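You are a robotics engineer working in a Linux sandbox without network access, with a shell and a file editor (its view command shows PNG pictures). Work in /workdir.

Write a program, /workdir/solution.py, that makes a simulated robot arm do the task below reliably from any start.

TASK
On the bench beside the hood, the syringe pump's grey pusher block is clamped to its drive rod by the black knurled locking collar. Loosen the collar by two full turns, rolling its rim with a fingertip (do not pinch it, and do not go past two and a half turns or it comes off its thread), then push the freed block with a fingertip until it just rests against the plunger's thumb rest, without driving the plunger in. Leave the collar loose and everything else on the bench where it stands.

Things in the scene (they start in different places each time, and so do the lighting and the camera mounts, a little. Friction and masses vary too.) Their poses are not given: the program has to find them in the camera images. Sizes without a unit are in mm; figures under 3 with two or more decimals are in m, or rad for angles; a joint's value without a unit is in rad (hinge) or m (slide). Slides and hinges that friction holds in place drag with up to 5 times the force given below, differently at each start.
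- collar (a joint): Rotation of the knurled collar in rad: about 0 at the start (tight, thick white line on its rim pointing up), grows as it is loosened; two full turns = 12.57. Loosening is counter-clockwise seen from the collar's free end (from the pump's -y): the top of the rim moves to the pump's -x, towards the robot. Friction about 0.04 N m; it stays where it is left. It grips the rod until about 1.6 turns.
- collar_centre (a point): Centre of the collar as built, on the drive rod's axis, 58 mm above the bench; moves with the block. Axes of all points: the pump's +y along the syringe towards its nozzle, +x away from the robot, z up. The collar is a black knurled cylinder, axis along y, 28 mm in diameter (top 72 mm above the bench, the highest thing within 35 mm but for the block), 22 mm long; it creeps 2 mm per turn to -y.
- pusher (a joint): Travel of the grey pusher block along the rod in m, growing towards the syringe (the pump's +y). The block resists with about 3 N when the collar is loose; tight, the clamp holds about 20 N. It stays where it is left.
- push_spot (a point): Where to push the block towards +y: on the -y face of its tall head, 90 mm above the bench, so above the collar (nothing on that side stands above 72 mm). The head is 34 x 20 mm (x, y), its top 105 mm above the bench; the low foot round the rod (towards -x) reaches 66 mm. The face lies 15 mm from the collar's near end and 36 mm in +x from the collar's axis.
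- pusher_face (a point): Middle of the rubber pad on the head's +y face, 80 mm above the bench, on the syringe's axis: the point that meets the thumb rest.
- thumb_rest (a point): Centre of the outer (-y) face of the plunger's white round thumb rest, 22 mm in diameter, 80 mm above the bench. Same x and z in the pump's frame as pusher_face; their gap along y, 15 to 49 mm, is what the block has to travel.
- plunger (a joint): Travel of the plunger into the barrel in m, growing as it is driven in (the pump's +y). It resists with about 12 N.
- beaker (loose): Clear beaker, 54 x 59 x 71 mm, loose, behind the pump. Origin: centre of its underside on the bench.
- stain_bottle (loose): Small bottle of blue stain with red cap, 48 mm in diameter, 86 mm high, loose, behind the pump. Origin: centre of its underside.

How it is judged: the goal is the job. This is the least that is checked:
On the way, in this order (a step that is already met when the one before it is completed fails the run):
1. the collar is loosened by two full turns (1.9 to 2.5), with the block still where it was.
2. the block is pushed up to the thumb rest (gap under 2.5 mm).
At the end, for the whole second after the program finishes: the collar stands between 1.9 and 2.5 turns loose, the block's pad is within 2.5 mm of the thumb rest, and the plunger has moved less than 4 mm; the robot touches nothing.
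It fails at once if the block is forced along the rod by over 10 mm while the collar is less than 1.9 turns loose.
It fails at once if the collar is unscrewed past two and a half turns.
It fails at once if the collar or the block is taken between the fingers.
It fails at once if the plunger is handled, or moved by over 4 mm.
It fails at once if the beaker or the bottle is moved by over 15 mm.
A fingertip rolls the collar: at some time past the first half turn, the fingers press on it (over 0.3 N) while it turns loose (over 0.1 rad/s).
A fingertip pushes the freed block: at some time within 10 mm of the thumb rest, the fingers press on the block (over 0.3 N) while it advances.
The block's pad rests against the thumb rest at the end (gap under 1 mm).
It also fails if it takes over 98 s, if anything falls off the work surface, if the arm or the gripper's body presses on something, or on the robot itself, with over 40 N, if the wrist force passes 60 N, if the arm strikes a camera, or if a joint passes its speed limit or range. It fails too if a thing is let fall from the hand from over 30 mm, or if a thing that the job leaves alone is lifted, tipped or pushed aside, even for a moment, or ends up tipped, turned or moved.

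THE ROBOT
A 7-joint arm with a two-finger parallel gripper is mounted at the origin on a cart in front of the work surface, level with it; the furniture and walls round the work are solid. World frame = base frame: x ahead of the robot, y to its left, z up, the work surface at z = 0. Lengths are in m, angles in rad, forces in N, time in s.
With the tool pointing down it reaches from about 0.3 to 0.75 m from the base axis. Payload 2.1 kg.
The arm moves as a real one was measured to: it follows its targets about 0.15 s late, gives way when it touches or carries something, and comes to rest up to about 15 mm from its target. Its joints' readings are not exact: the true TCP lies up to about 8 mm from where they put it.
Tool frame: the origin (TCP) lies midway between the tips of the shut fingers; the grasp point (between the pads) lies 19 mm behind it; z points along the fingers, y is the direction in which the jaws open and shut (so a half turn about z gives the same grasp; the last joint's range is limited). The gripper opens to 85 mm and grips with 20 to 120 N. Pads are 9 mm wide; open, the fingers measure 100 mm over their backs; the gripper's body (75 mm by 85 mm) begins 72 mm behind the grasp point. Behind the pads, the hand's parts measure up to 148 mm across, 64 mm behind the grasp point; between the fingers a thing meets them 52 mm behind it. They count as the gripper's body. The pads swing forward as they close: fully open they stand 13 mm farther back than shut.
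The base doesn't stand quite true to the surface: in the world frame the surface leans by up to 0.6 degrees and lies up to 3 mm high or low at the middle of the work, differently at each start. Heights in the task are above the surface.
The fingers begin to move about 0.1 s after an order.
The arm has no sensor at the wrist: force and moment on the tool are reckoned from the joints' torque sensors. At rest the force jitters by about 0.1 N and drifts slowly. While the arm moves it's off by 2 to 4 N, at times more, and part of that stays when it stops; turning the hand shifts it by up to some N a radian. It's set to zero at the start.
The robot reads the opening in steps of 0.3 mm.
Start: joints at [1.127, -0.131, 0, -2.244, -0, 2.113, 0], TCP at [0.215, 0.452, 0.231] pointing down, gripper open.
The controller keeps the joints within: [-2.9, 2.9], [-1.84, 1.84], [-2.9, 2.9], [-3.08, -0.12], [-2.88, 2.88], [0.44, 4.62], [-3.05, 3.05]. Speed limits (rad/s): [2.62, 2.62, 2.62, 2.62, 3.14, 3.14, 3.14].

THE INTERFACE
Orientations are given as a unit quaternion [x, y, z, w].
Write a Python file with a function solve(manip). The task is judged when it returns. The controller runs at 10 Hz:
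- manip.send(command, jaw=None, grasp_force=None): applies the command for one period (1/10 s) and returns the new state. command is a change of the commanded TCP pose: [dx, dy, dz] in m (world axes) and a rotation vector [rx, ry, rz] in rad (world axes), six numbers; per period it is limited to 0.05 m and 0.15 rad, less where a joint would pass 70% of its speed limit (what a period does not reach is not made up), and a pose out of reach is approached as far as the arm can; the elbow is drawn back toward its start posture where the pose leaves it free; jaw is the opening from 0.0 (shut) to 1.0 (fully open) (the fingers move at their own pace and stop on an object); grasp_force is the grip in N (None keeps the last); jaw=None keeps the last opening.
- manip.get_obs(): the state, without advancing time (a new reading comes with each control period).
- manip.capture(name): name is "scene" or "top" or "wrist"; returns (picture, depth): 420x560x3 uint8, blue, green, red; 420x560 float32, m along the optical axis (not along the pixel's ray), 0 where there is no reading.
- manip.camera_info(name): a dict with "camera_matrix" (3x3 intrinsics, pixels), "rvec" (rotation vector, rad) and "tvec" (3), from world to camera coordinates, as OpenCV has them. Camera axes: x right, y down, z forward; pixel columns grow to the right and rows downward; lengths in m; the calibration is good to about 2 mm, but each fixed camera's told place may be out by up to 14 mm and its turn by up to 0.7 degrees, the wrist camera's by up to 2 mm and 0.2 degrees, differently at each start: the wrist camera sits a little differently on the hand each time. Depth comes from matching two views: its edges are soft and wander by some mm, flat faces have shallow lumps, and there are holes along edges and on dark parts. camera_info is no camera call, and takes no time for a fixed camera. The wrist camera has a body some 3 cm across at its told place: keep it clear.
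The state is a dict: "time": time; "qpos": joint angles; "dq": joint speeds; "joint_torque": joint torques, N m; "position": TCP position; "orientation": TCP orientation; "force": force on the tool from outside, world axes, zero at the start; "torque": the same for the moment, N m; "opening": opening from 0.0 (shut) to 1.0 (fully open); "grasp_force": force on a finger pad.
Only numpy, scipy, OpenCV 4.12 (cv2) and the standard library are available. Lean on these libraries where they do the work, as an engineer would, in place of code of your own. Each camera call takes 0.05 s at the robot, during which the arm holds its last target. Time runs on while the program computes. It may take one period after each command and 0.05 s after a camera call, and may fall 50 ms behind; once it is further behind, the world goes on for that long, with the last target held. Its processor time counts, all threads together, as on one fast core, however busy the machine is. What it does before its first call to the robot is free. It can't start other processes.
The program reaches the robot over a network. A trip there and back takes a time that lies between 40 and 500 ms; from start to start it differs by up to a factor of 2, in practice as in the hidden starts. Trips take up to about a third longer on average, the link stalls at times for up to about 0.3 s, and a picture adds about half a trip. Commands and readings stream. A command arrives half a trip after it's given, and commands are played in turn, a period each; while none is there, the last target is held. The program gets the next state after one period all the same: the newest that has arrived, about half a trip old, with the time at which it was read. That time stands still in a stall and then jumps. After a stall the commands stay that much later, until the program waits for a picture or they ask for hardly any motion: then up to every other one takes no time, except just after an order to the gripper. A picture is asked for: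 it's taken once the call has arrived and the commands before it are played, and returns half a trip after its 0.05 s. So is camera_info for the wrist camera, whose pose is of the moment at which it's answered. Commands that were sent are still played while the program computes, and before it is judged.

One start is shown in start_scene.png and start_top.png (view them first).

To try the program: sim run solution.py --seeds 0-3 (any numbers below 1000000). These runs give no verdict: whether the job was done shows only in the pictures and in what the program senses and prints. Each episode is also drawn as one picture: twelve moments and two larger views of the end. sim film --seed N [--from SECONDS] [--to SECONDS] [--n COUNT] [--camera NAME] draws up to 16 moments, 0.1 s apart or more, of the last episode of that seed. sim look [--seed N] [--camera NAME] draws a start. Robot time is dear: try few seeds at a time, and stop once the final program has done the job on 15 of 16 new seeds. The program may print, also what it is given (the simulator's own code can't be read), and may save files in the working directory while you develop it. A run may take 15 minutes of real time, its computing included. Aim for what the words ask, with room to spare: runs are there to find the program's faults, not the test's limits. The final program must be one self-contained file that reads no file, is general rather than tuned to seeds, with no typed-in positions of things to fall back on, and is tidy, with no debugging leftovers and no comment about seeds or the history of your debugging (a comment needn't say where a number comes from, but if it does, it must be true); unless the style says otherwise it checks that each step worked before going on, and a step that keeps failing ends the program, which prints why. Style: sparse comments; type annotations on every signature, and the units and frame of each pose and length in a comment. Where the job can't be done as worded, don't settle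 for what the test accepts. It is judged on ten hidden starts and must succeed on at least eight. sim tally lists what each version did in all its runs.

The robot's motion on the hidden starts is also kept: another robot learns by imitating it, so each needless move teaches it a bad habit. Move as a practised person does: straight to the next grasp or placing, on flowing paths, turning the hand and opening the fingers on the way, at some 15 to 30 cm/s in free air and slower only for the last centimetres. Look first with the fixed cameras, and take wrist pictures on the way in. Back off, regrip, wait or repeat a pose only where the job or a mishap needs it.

View /workdir/start_scene.png

View /workdir/start_top.png

```bash
cd /workdir; ls -la; sim --help; sim run --help; sim film --help; sim look --help; nproc; python3 -c "import cv2,scipy;print(cv2.__version__,scipy.__version__)"; python3 -c "import matplotlib"
```

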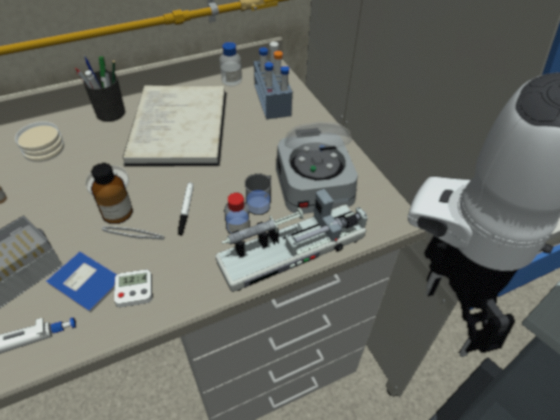

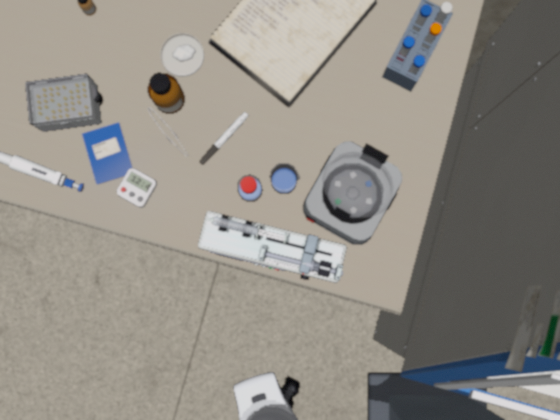

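```text
total 564
drwxr-xr-x  3 agent agent   4096 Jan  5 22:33 .
drwxr-xr-x 23 root  root    4096 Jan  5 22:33 ..
drwxr-xr-x  2 agent agent   4096 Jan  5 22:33 pics
-rw-r--r--  1 agent agent 287164 Jan  1  1970 start_scene.png
-rw-r--r--  1 agent agent 272503 Jan  1  1970 start_top.png
usage: sim [-h] {run,look,film,tally} ...

positional arguments:
  {run,look,film,tally}

options:
  -h, --help            show this help message and exit
usage: sim run [-h] [--seeds SEEDS] [--film] program

positional arguments:
  program

options:
  -h, --help     show this help message and exit
  --seeds SEEDS
  --film
usage: sim film [-h] [--seed SEED] [--from START] [--to STOP] [--n N]
                [--camera CAMERA]

options:
  -h, --help       show this help message and exit
  --seed SEED
  --from START
  --to STOP
  --n N
  --camera CAMERA
usage: sim look [-h] [--seed SEED] [--camera CAMERA]

options:
  -h, --help       show this help message and exit
  --seed SEED
  --camera CAMERA
4
4.12.0 1.16.1
Traceback (most recent call last):
  File "<string>", line 1, in <module>
    import matplotlib
ModuleNotFoundError: No module named 'matplotlib'
```

```bash
cd /workdir; mkdir -p d; cat > cap.py <<'E'
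import numpy as np, pickle, time
def solve(manip):
    out={}
    o=manip.get_obs(); print(o)
    for n in ("scene","top","wrist"):
        out[n]=(*manip.capture(n),manip.camera_info(n)); print(n,manip.get_obs()["time"],out[n][2])
    out['obs']=o
    pickle.dump(out,open(f"d/cap_{time.time():.3f}.pk","wb"))
E
sim run cap.py --seeds 0-5; ls d pics
```

```text
seed 0: ran (2.04 s)
  peaks (forces smoothed over 0.04 s; joint_speed as a share of its limit): {'wrist_N': 0.04, 'joint_speed': 0.0}
  printed:
    {'time': 0.0, 'qpos': array([ 1.12699751e+00, -1.29019048e-01,  4.62607274e-06, -2.24326667e+00,
           -1.75318572e-07,  2.11275280e+00,  4.61502001e-06]), 'dq': array([-0.00110109, -0.00071318, -0.0014916 , -0.00017484,  0.00042381,
            0.00213801,  0.00022084]), 'joint_torque': array([ -0.09132924, -26.91119461,  -0.18161791,  23.28915387,
             0.67741593,   2.42250801,  -0.08144091]), 'position': array([0.21470535, 0.45160791, 0.23048134]), 'orientation': array([ 8.45391186e-01,  5.34147156e-01, -6.31654643e-04,  3.99545932e-04]), 'force': array([0., 0., 0.]), 'torque': array([-0.00258385, -0.00167133, -0.00388652]), 'grasp_force': 0.0, 'opening': 0.9998360655737705}
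    scene 0.15 {'camera_matrix': array([[459.31784435,   0.        , 279.9957434 ],
           [  0.        , 459.31784435, 205.74906665],
           [  0.        ,   0.        ,   1.        ]]), 'rvec': array([ 1.00967789, -2.51237852,  0.91763527]), 'tvec': array([0.68029788, 0.15387975, 0.92060777])}
    top 0.3833 {'camera_matrix': array([[715.90788754,   0.        , 277.767161  ],
           [  0.        , 715.90788754, 214.6021516 ],
           [  0.        ,   0.        ,   1.        ]]), 'rvec': array([ 2.1720594 , -2.17903655,  0.08846187]), 'tvec': array([0.46662252, 0.57709836, 1.45085464])}
    wrist 0.7 {'camera_matrix': array([[360.63893453,   0.        , 271.55369015],
           [  0.        , 360.63893453, 206.76693407],
           [  0.        ,   0.        ,   1.        ]]), 'rvec': array([-0.67223197, -2.96983965, -0.44028685]), 'tvec': array([-0.00754554, -0.51653227,  0.26335337])}
seed 1: ran (1.9 s)
  peaks (forces smoothed over 0.04 s; joint_speed as a share of its limit): {'wrist_N': 0.07, 'joint_speed': 0.0}
  printed:
    {'time': 0.0, 'qpos': array([ 1.12700063e+00, -1.29002998e-01,  5.73768801e-07, -2.24326784e+00,
            6.53180945e-07,  2.11276482e+00, -1.22546696e-06]), 'dq': array([-0.00110773,  0.00021638,  0.00122855,  0.00103475,  0.00051234,
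            0.00112372,  0.00026994]), 'joint_torque': array([ -0.21787706, -26.64808312,  -0.3167653 ,  23.39170701,
             0.70034303,   2.45126435,  -0.08217735]), 'position': array([0.21470617, 0.45160912, 0.23047383]), 'orientation': array([ 8.45389978e-01,  5.34149065e-01, -6.34179608e-04,  4.00410349e-04]), 'force': array([0., 0., 0.]), 'torque': array([ 0.00383525, -0.00877489,  0.00259614]), 'grasp_force': 0.0, 'opening': 0.9998360655737705}
    scene 0.1333 {'camera_matrix': array([[459.31784435,   0.        , 279.9957434 ],
           [  0.        , 459.31784435, 205.74906665],
           [  0.        ,   0.        ,   1.        ]]), 'rvec': array([ 1.10191662, -2.46438723,  0.92176741]), 'tvec': array([0.73153878, 0.20201863, 0.89271066])}
    top 0.3 {'camera_matrix': array([[715.90788754,   0.        , 277.767161  ],
           [  0.        , 715.90788754, 214.6021516 ],
           [  0.        ,   0.        ,   1.        ]]), 'rvec': array([ 2.17395843, -2.21559339,  0.06036861]), 'tvec': array([0.46731698, 0.52435533, 1.45845522])}
    wrist 0.5583 {'camera_matrix': array([[360.63893453,   0.        , 271.55369015],
           [  0.        , 360.63893453, 206.76693407],
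           [  0.        ,   0.        ,   1.        ]]), 'rvec': array([-0.6722325 , -2.96984278, -0.44027585]), 'tvec': array([-0.00754517, -0.51653041,  0.26335106])}
seed 2: ran (1.89 s)
  peaks (forces smoothed over 0.04 s; joint_speed as a share of its limit): {'wrist_N': 0.05, 'joint_speed': 0.0}
  printed:
    {'time': 0.0, 'qpos': array([ 1.12700424e+00, -1.29019152e-01,  2.29518142e-06, -2.24326719e+00,
           -2.54294642e-06,  2.11276156e+00,  6.37176906e-07]), 'dq': array([ 6.05005586e-04,  3.57778489e-04,  7.17101888e-04, -1.01786234e-03,
            5.09856418e-04,  9.01441674e-05,  5.45207420e-04]), 'joint_torque': array([ -0.05980176, -26.96388727,  -0.17001804,  23.27158612,
             0.68376535,   2.41962887,  -0.10753962]), 'position': array([0.2147048 , 0.45161083, 0.23048192]), 'orientation': array([ 8.45388618e-01,  5.34151225e-01, -6.27666557e-04,  3.98048032e-04]), 'force': array([0., 0., 0.]), 'torque': array([ 0.0009659 ,  0.00503914, -0.0027445 ]), 'grasp_force': 0.0, 'opening': 0.9998360655737705}
    scene 0.125 {'camera_matrix': array([[459.31784435,   0.        , 279.9957434 ],
           [  0.        , 459.31784435, 205.74906665],
           [  0.        ,   0.        ,   1.        ]]), 'rvec': array([ 1.07428841, -2.48079847,  0.91399116]), 'tvec': array([0.69077865, 0.17538116, 0.90951876])}
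    top 0.3 {'camera_matrix': array([[715.90788754,   0.        , 277.767161  ],
           [  0.        , 715.90788754, 214.6021516 ],
           [  0.        ,   0.        ,   1.        ]]), 'rvec': array([ 2.13571771, -2.20351936,  0.08181686]), 'tvec': array([0.47228935, 0.55072973, 1.47083522])}
    wrist 0.5583 {'camera_matrix': array([[360.63893453,   0.        , 271.55369015],
           [  0.        , 360.63893453, 206.76693407],
           [  0.        ,   0.        ,   1.        ]]), 'rvec': array([-0.67223134, -2.96983909, -0.44028873]), 'tvec': array([-0.00754665, -0.51653159,  0.26335305])}
seed 3: ran (1.87 s)
  peaks (forces smoothed over 0.04 s; joint_speed as a share of its limit): {'wrist_N': 0.04, 'joint_speed': 0.0}
  printed:
    {'time': 0.0, 'qpos': array([ 1.12700151e+00, -1.29019081e-01, -6.03439388e-07, -2.24326702e+00,
            4.51339044e-06,  2.11275783e+00,  1.76364604e-06]), 'dq': array([ 1.88394878e-04,  4.05294133e-04, -3.43423354e-05, -7.16354973e-04,
            1.80000812e-05, -8.20251564e-04, -9.85895765e-05]), 'joint_torque': array([  0.20534579, -26.9487713 ,   0.11164727,  23.25016638,
             0.68785446,   2.43359261,  -0.07695289]), 'position': array([0.21470551, 0.45160933, 0.23048164]), 'orientation': array([ 8.45391388e-01,  5.34146839e-01, -6.30913806e-04,  3.96303468e-04]), 'force': array([0., 0., 0.]), 'torque': array([-0.00255253, -0.00354848, -0.00542624]), 'grasp_force': 0.0, 'opening': 0.9998360655737705}
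    scene 0.125 {'camera_matrix': array([[459.31784435,   0.        , 279.9957434 ],
           [  0.        , 459.31784435, 205.74906665],
           [  0.        ,   0.        ,   1.        ]]), 'rvec': array([ 1.12049977, -2.4532218 ,  0.93393268]), 'tvec': array([0.70666701, 0.20658504, 0.90514402])}
    top 0.2917 {'camera_matrix': array([[715.90788754,   0.        , 277.767161  ],
           [  0.        , 715.90788754, 214.6021516 ],
           [  0.        ,   0.        ,   1.        ]]), 'rvec': array([ 2.16682767, -2.19354834,  0.08495572]), 'tvec': array([0.45173933, 0.54737548, 1.47133924])}
    wrist 0.5417 {'camera_matrix': array([[360.63893453,   0.        , 271.55369015],
           [  0.        , 360.63893453, 206.76693407],
           [  0.        ,   0.        ,   1.        ]]), 'rvec': array([-0.67223177, -2.96983901, -0.44028836]), 'tvec': array([-0.00754587, -0.51653208,  0.26335324])}
seed 4: ran (2.07 s)
  peaks (forces smoothed over 0.04 s; joint_speed as a share of its limit): {'wrist_N': 0.05, 'joint_speed': 0.0}
  printed:
    {'time': 0.0, 'qpos': array([ 1.12700140e+00, -1.29002696e-01,  1.50495289e-06, -2.24326333e+00,
            1.11405641e-06,  2.11276313e+00, -4.59687380e-06]), 'dq': array([-4.42732439e-04, -4.32385481e-04, -5.86569191e-04, -3.94651686e-05,
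            5.01816506e-04,  5.13054345e-05,  9.90899719e-05]), 'joint_torque': array([ -0.1417754 , -26.68872518,  -0.26961777,  23.36795349,
             0.67519458,   2.47553388,  -0.11390212]), 'position': array([0.21470592, 0.45161077, 0.2304756 ]), 'orientation': array([ 8.45388690e-01,  5.34151105e-01, -6.33189764e-04,  3.99621622e-04]), 'force': array([0., 0., 0.]), 'torque': array([ 0.01007878, -0.007239  ,  0.01082346]), 'grasp_force': 0.0, 'opening': 0.9998360655737705}
    scene 0.1667 {'camera_matrix': array([[459.31784435,   0.        , 279.9957434 ],
           [  0.        , 459.31784435, 205.74906665],
           [  0.        ,   0.        ,   1.        ]]), 'rvec': array([ 1.08622763, -2.49685317,  0.93158618]), 'tvec': array([0.70542531, 0.19697371, 0.94725113])}
    top 0.375 {'camera_matrix': array([[715.90788754,   0.        , 277.767161  ],
           [  0.        , 715.90788754, 214.6021516 ],
           [  0.        ,   0.        ,   1.        ]]), 'rvec': array([ 2.14158507, -2.22415235,  0.09878638]), 'tvec': array([0.46607026, 0.55725335, 1.44215104])}
    wrist 0.7083 {'camera_matrix': array([[360.63893453,   0.        , 271.55369015],
           [  0.        , 360.63893453, 206.76693407],
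           [  0.        ,   0.        ,   1.        ]]), 'rvec': array([-0.67223253, -2.96984287, -0.44027566]), 'tvec': array([-0.00754431, -0.51653063,  0.26335085])}
seed 5: ran (2.11 s)
  peaks (forces smoothed over 0.04 s; joint_speed as a share of its limit): {'wrist_N': 0.05, 'joint_speed': 0.0}
  printed:
    {'time': 0.0, 'qpos': array([ 1.12700179e+00, -1.29023205e-01,  8.39013625e-07, -2.24327196e+00,
            1.57820176e-06,  2.11275376e+00, -5.32914360e-06]), 'dq': array([-6.64874150e-04, -1.13976690e-03,  1.90757025e-04, -8.41655303e-05,
            4.98613069e-04, -1.55877732e-03, -6.91715562e-04]), 'joint_torque': array([ -0.10575778, -27.00650901,  -0.21632733,  23.23264347,
             0.66621611,   2.41227527,  -0.07138326]), 'position': array([0.21470407, 0.4516068 , 0.23048107]), 'orientation': array([ 8.45388632e-01,  5.34151197e-01, -6.32263527e-04,  3.98750214e-04]), 'force': array([0., 0., 0.]), 'torque': array([-0.00085177,  0.00227993,  0.00365475]), 'grasp_force': 0.0, 'opening': 0.9998360655737705}
    scene 0.175 {'camera_matrix': array([[459.31784435,   0.        , 279.9957434 ],
           [  0.        , 459.31784435, 205.74906665],
           [  0.        ,   0.        ,   1.        ]]), 'rvec': array([ 1.07860086, -2.43676045,  0.95930377]), 'tvec': array([0.72952144, 0.22057754, 0.89396779])}
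    top 0.4 {'camera_matrix': array([[715.90788754,   0.        , 277.767161  ],
           [  0.        , 715.90788754, 214.6021516 ],
           [  0.        ,   0.        ,   1.        ]]), 'rvec': array([ 2.1421024 , -2.19751101,  0.09789055]), 'tvec': array([0.46233018, 0.55310713, 1.45897783])}
    wrist 0.75 {'camera_matrix': array([[360.63893453,   0.        , 271.55369015],
           [  0.        , 360.63893453, 206.76693407],
           [  0.        ,   0.        ,   1.        ]]), 'rvec': array([-0.6722318 , -2.96983882, -0.44028948]), 'tvec': array([-0.00754715, -0.51653175,  0.26335368])}
6 run
d:
cap_1799188472.085.pk
cap_1799188472.240.pk
cap_1799188472.270.pk
cap_1799188472.555.pk
cap_1799188477.681.pk
cap_1799188477.698.pk

pics:
```

```bash
cd /workdir; cat > u.py <<'E'
import numpy as np, cv2, pickle, glob
def cloud(d,ci):
    K=ci['camera_matrix'];R=cv2.Rodrigues(ci['rvec'])[0]
    v,u=np.indices(d.shape)
    P=np.stack([(u-K[0,2])/K[0,0]*d,(v-K[1,2])/K[1,1]*d,d],-1)
    return (P-ci['tvec'])@R
def hm(z,ok,lo=-0.01,hi=0.12):
    im=cv2.applyColorMap(np.clip((z-lo)/(hi-lo)*255,0,255).astype(np.uint8),cv2.COLORMAP_TURBO); im[~ok]=0; return im
E
cat > v.py <<'E'
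from u import *
rows=[]
for f in sorted(glob.glob('d/cap*')):
    D=pickle.load(open(f,'rb'));r=[]
    for n,(x,y) in (('top',(160,160)),('scene',(180,150))):
        im,d,ci=D[n];P=cloud(d,ci)
        print(n,-cv2.Rodrigues(ci['rvec'])[0].T@ci['tvec'], P[255,310])
        for a in (im,hm(P[...,2],d>0)):
            r.append(cv2.resize(a[y:y+160,x:x+240],None,fx=2,fy=2,interpolation=cv2.INTER_CUBIC))
    rows.append(np.hstack(r))
ci=D['wrist'][2]; from scipy.spatial.transform import Rotation as Ro
R=cv2.Rodrigues(ci['rvec'])[0];T=Ro.from_quat(D['obs']['orientation']).as_matrix()
print(T,T.T@(-R.T@ci['tvec']-D['obs']['position']),T.T@R.T)
cv2.imwrite('a.png',np.vstack(rows));cv2.imwrite('b.png',D['wrist'][0])
E
python3 v.py
```

View /workdir/a.png

View /workdir/b.png

```text
top [0.43449571 0.44356765 1.51095623] [0.46471285 0.38523181 0.16397019]
scene [0.13333675 0.8297804  0.80933746] [0.46642479 0.45836397 0.11193155]
top [0.43251824 0.43729953 1.52033345] [0.47419047 0.39495267 0.17348841]
scene [0.1278098  0.81301158 0.81107022] [0.45481994 0.44210618 0.09707869]
top [0.45419308 0.46001388 1.48408934] [0.44936929 0.39834025 0.13542554]
scene [0.16276894 0.833651   0.80710912] [0.48044443 0.47951509 0.13022391]
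top [0.45228601 0.4585403  1.49697576] [0.49123957 0.40432227 0.16019158]
scene [0.1366079  0.80796376 0.81396295] [0.45015759 0.42931755 0.10103291]
top [0.45441817 0.45885359 1.48003713] [0.48702956 0.38776844 0.12663851]
scene [0.15194281 0.84197711 0.83767306] [0.45984446 0.46216195 0.13234705]
top [0.4229516  0.44201963 1.5079866 ] [0.47543819 0.38755942 0.1275894 ]
scene [0.14733509 0.83825976 0.80972053] [0.49294675 0.46233342 0.13732587]
[[ 4.29364198e-01  9.03131204e-01 -6.43030988e-04]
 [ 9.03130196e-01 -4.29364679e-01 -1.34964644e-03]
 [-1.49500261e-03 -1.25084290e-06 -9.99998882e-01]] [-0.08240184 -0.00702156 -0.17129983] [[ 1.44238758e-03  9.56539055e-01  2.91600679e-01]
 [-9.99998943e-01  1.32561469e-03  5.98022713e-04]
 [ 1.85481937e-04 -2.91601233e-01  9.56539956e-01]]
```

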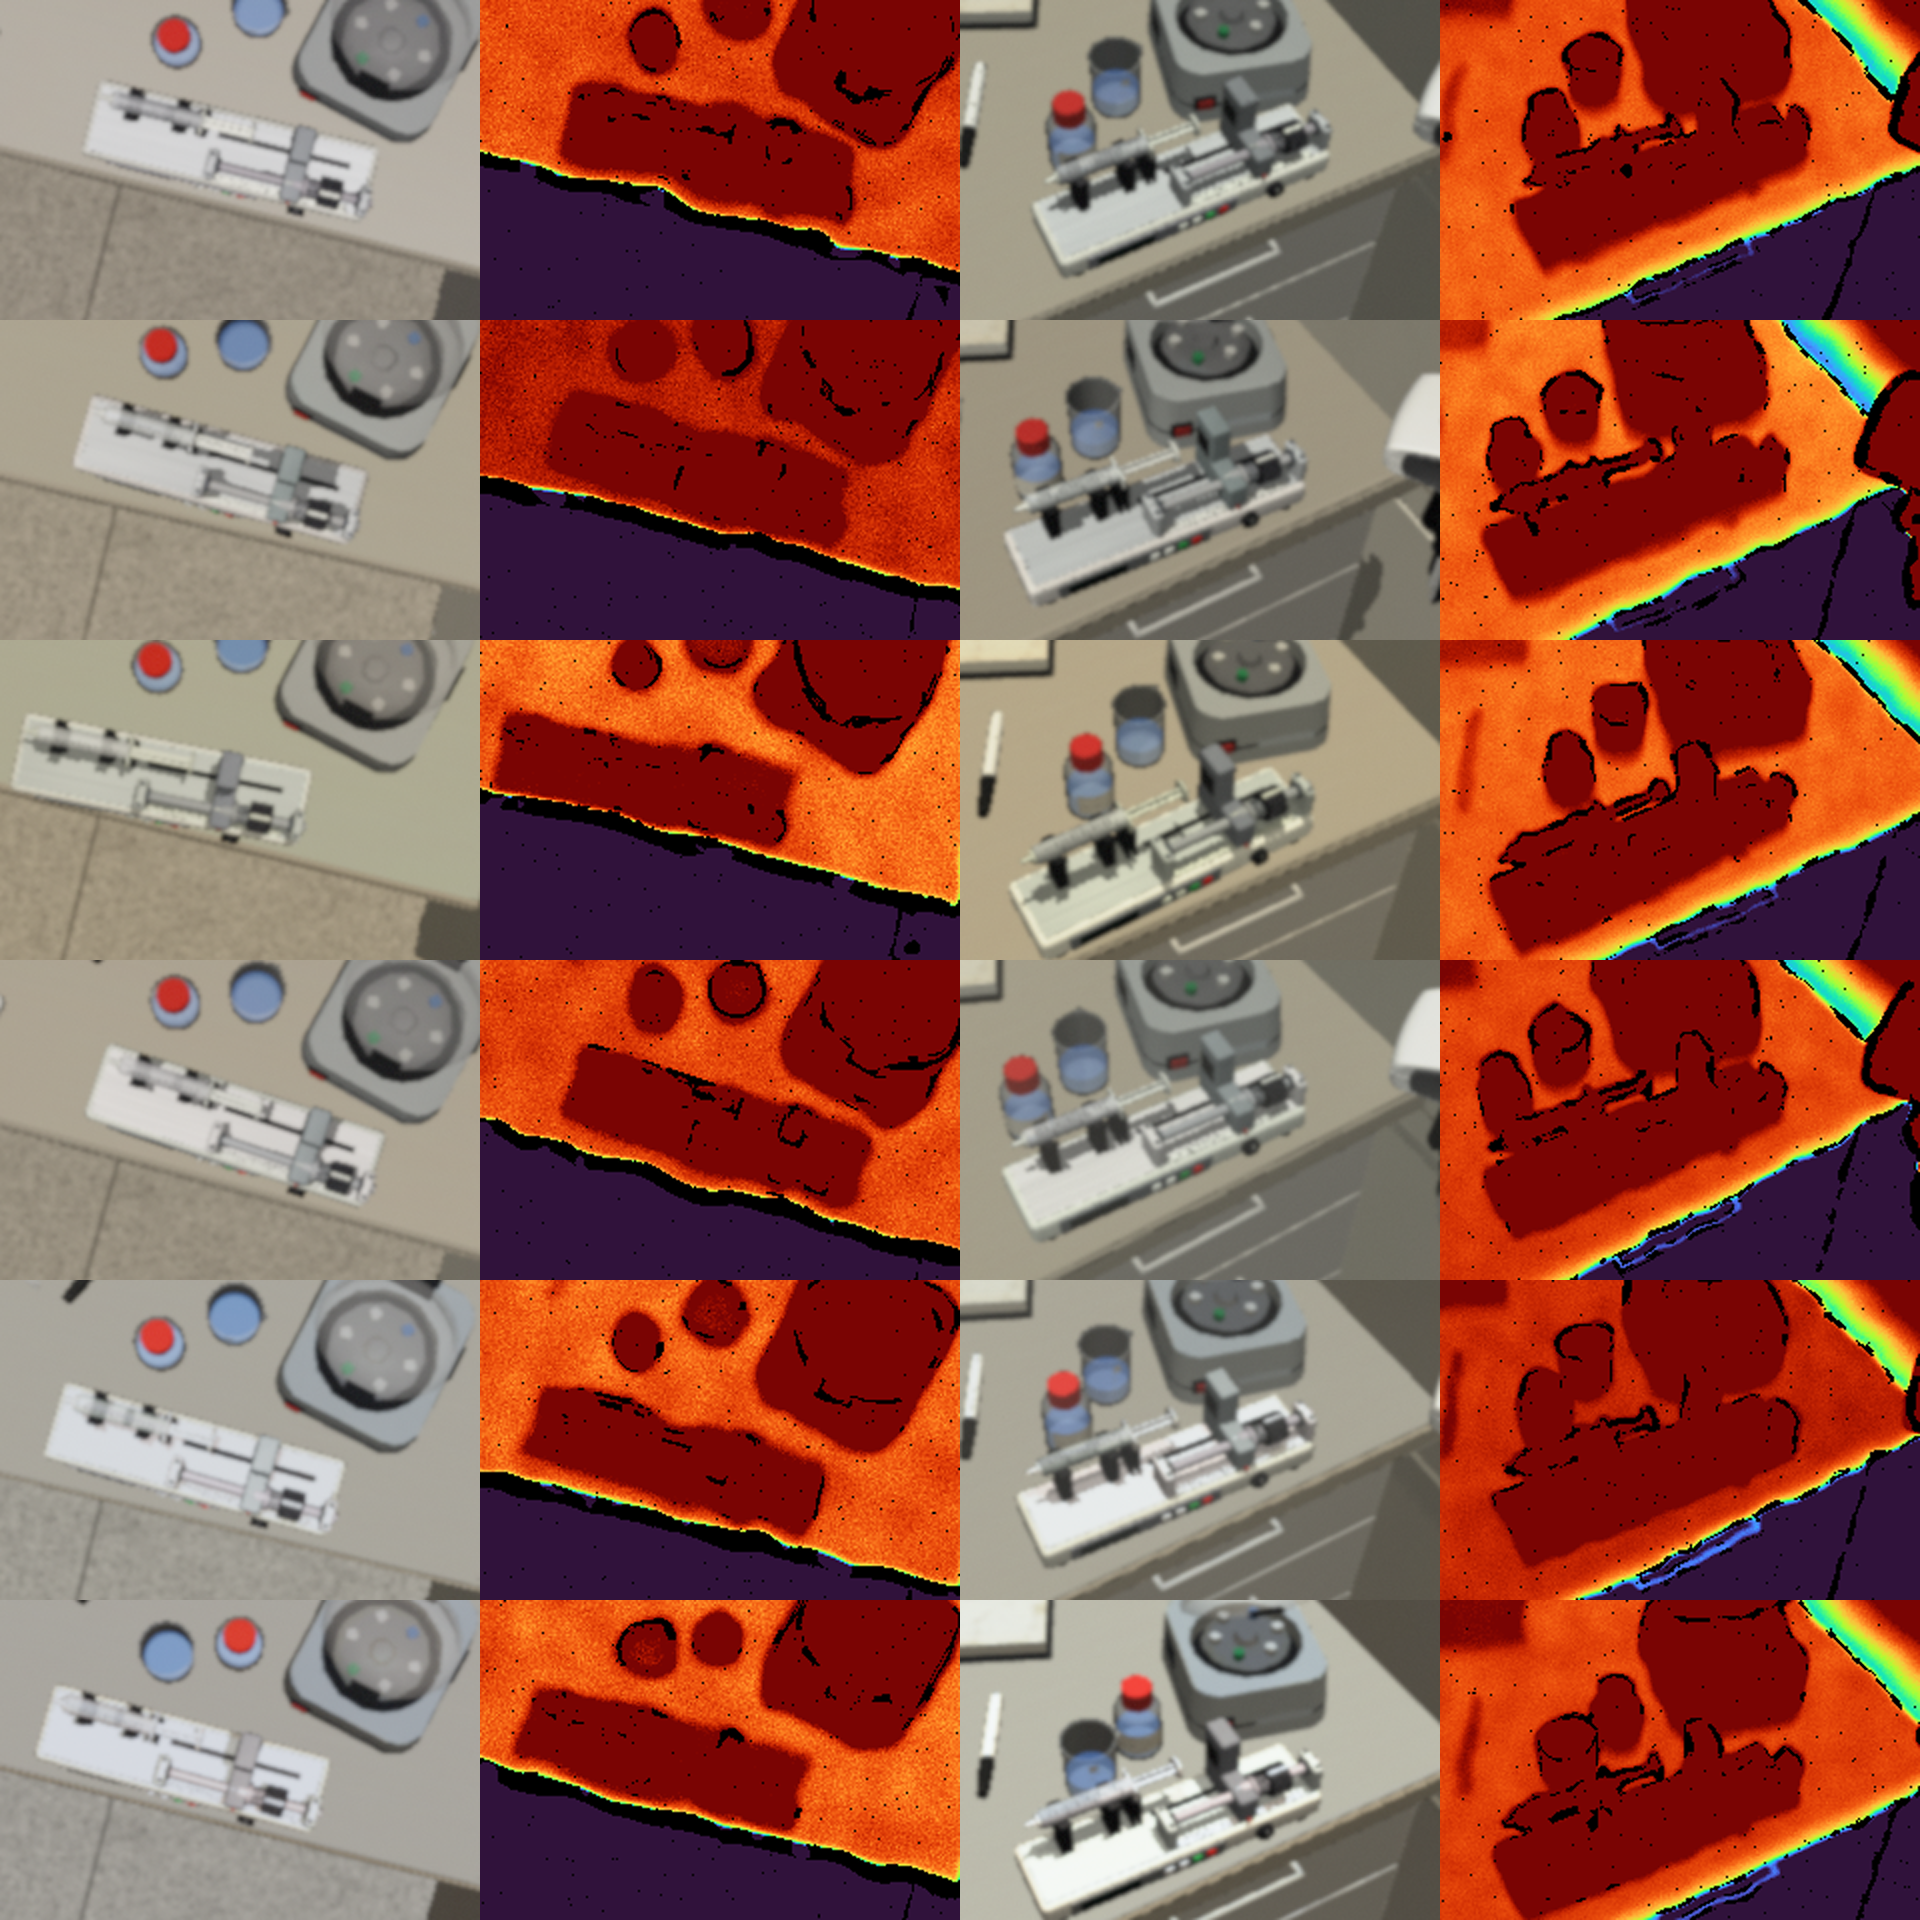

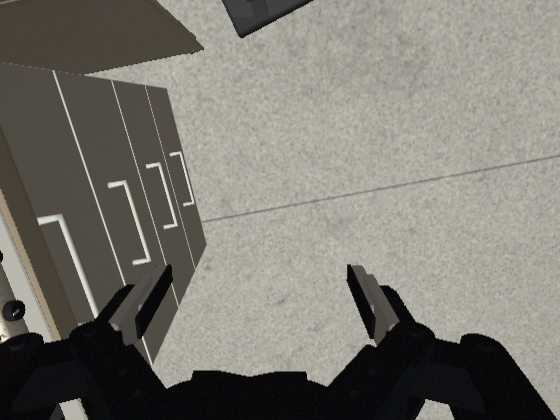

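```bash
cd /workdir; cat > v.py <<'E'
from u import *
rows=[]
for f in sorted(glob.glob('d/cap*'))[:3]:
    D=pickle.load(open(f,'rb'));r=[]
    for n in ('top','scene'):
        im,d,ci=D[n];P=cloud(d,ci)
        Q=P[(d>0)&(P[...,2]>-.05)&(P[...,2]<.3)]
        h,e=np.histogram(Q[:,2],70);z=e[h.argmax()]+.0025;c=np.array([0,0,z])
        for t in (.015,.008,.005):
            A=np.c_[Q[:,:2],np.ones(len(Q))];m=abs(A@c-Q[:,2])<t;c=np.linalg.lstsq(A[m],Q[m,2],rcond=None)[0]
        print(n,c,c@[.47,.4,1])
        H=P[...,2]-P[...,0]*c[0]-P[...,1]*c[1]-c[2]
        r.append(cv2.resize(hm(H,d>0),None,fx=1.5,fy=1.5))
    rows.append(np.hstack(r))
cv2.imwrite('a.png',np.vstack(rows))
E
python3 v.py; sim look --seed 0; sim look --seed 0 --camera foo; ls pics
```

View /workdir/a.png

```text
top [ 0.00514649 -0.00589461  0.10007426] 0.10013526347886018
scene [ 0.01555887 -0.00178207  0.08595285] 0.09255268539985924
top [0.0076399  0.01144322 0.10062319] 0.10879123411991788
scene [0.00422731 0.01543954 0.08181871] 0.08998136328745863
top [-0.01069967  0.00992673  0.09316134] 0.09210318391445493
scene [-0.00491641  0.00662962  0.09318647] 0.09352760453626065
picture: /workdir/pics/look_1.png
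look_1.png
refused: cameras: scene, top, wrist
```

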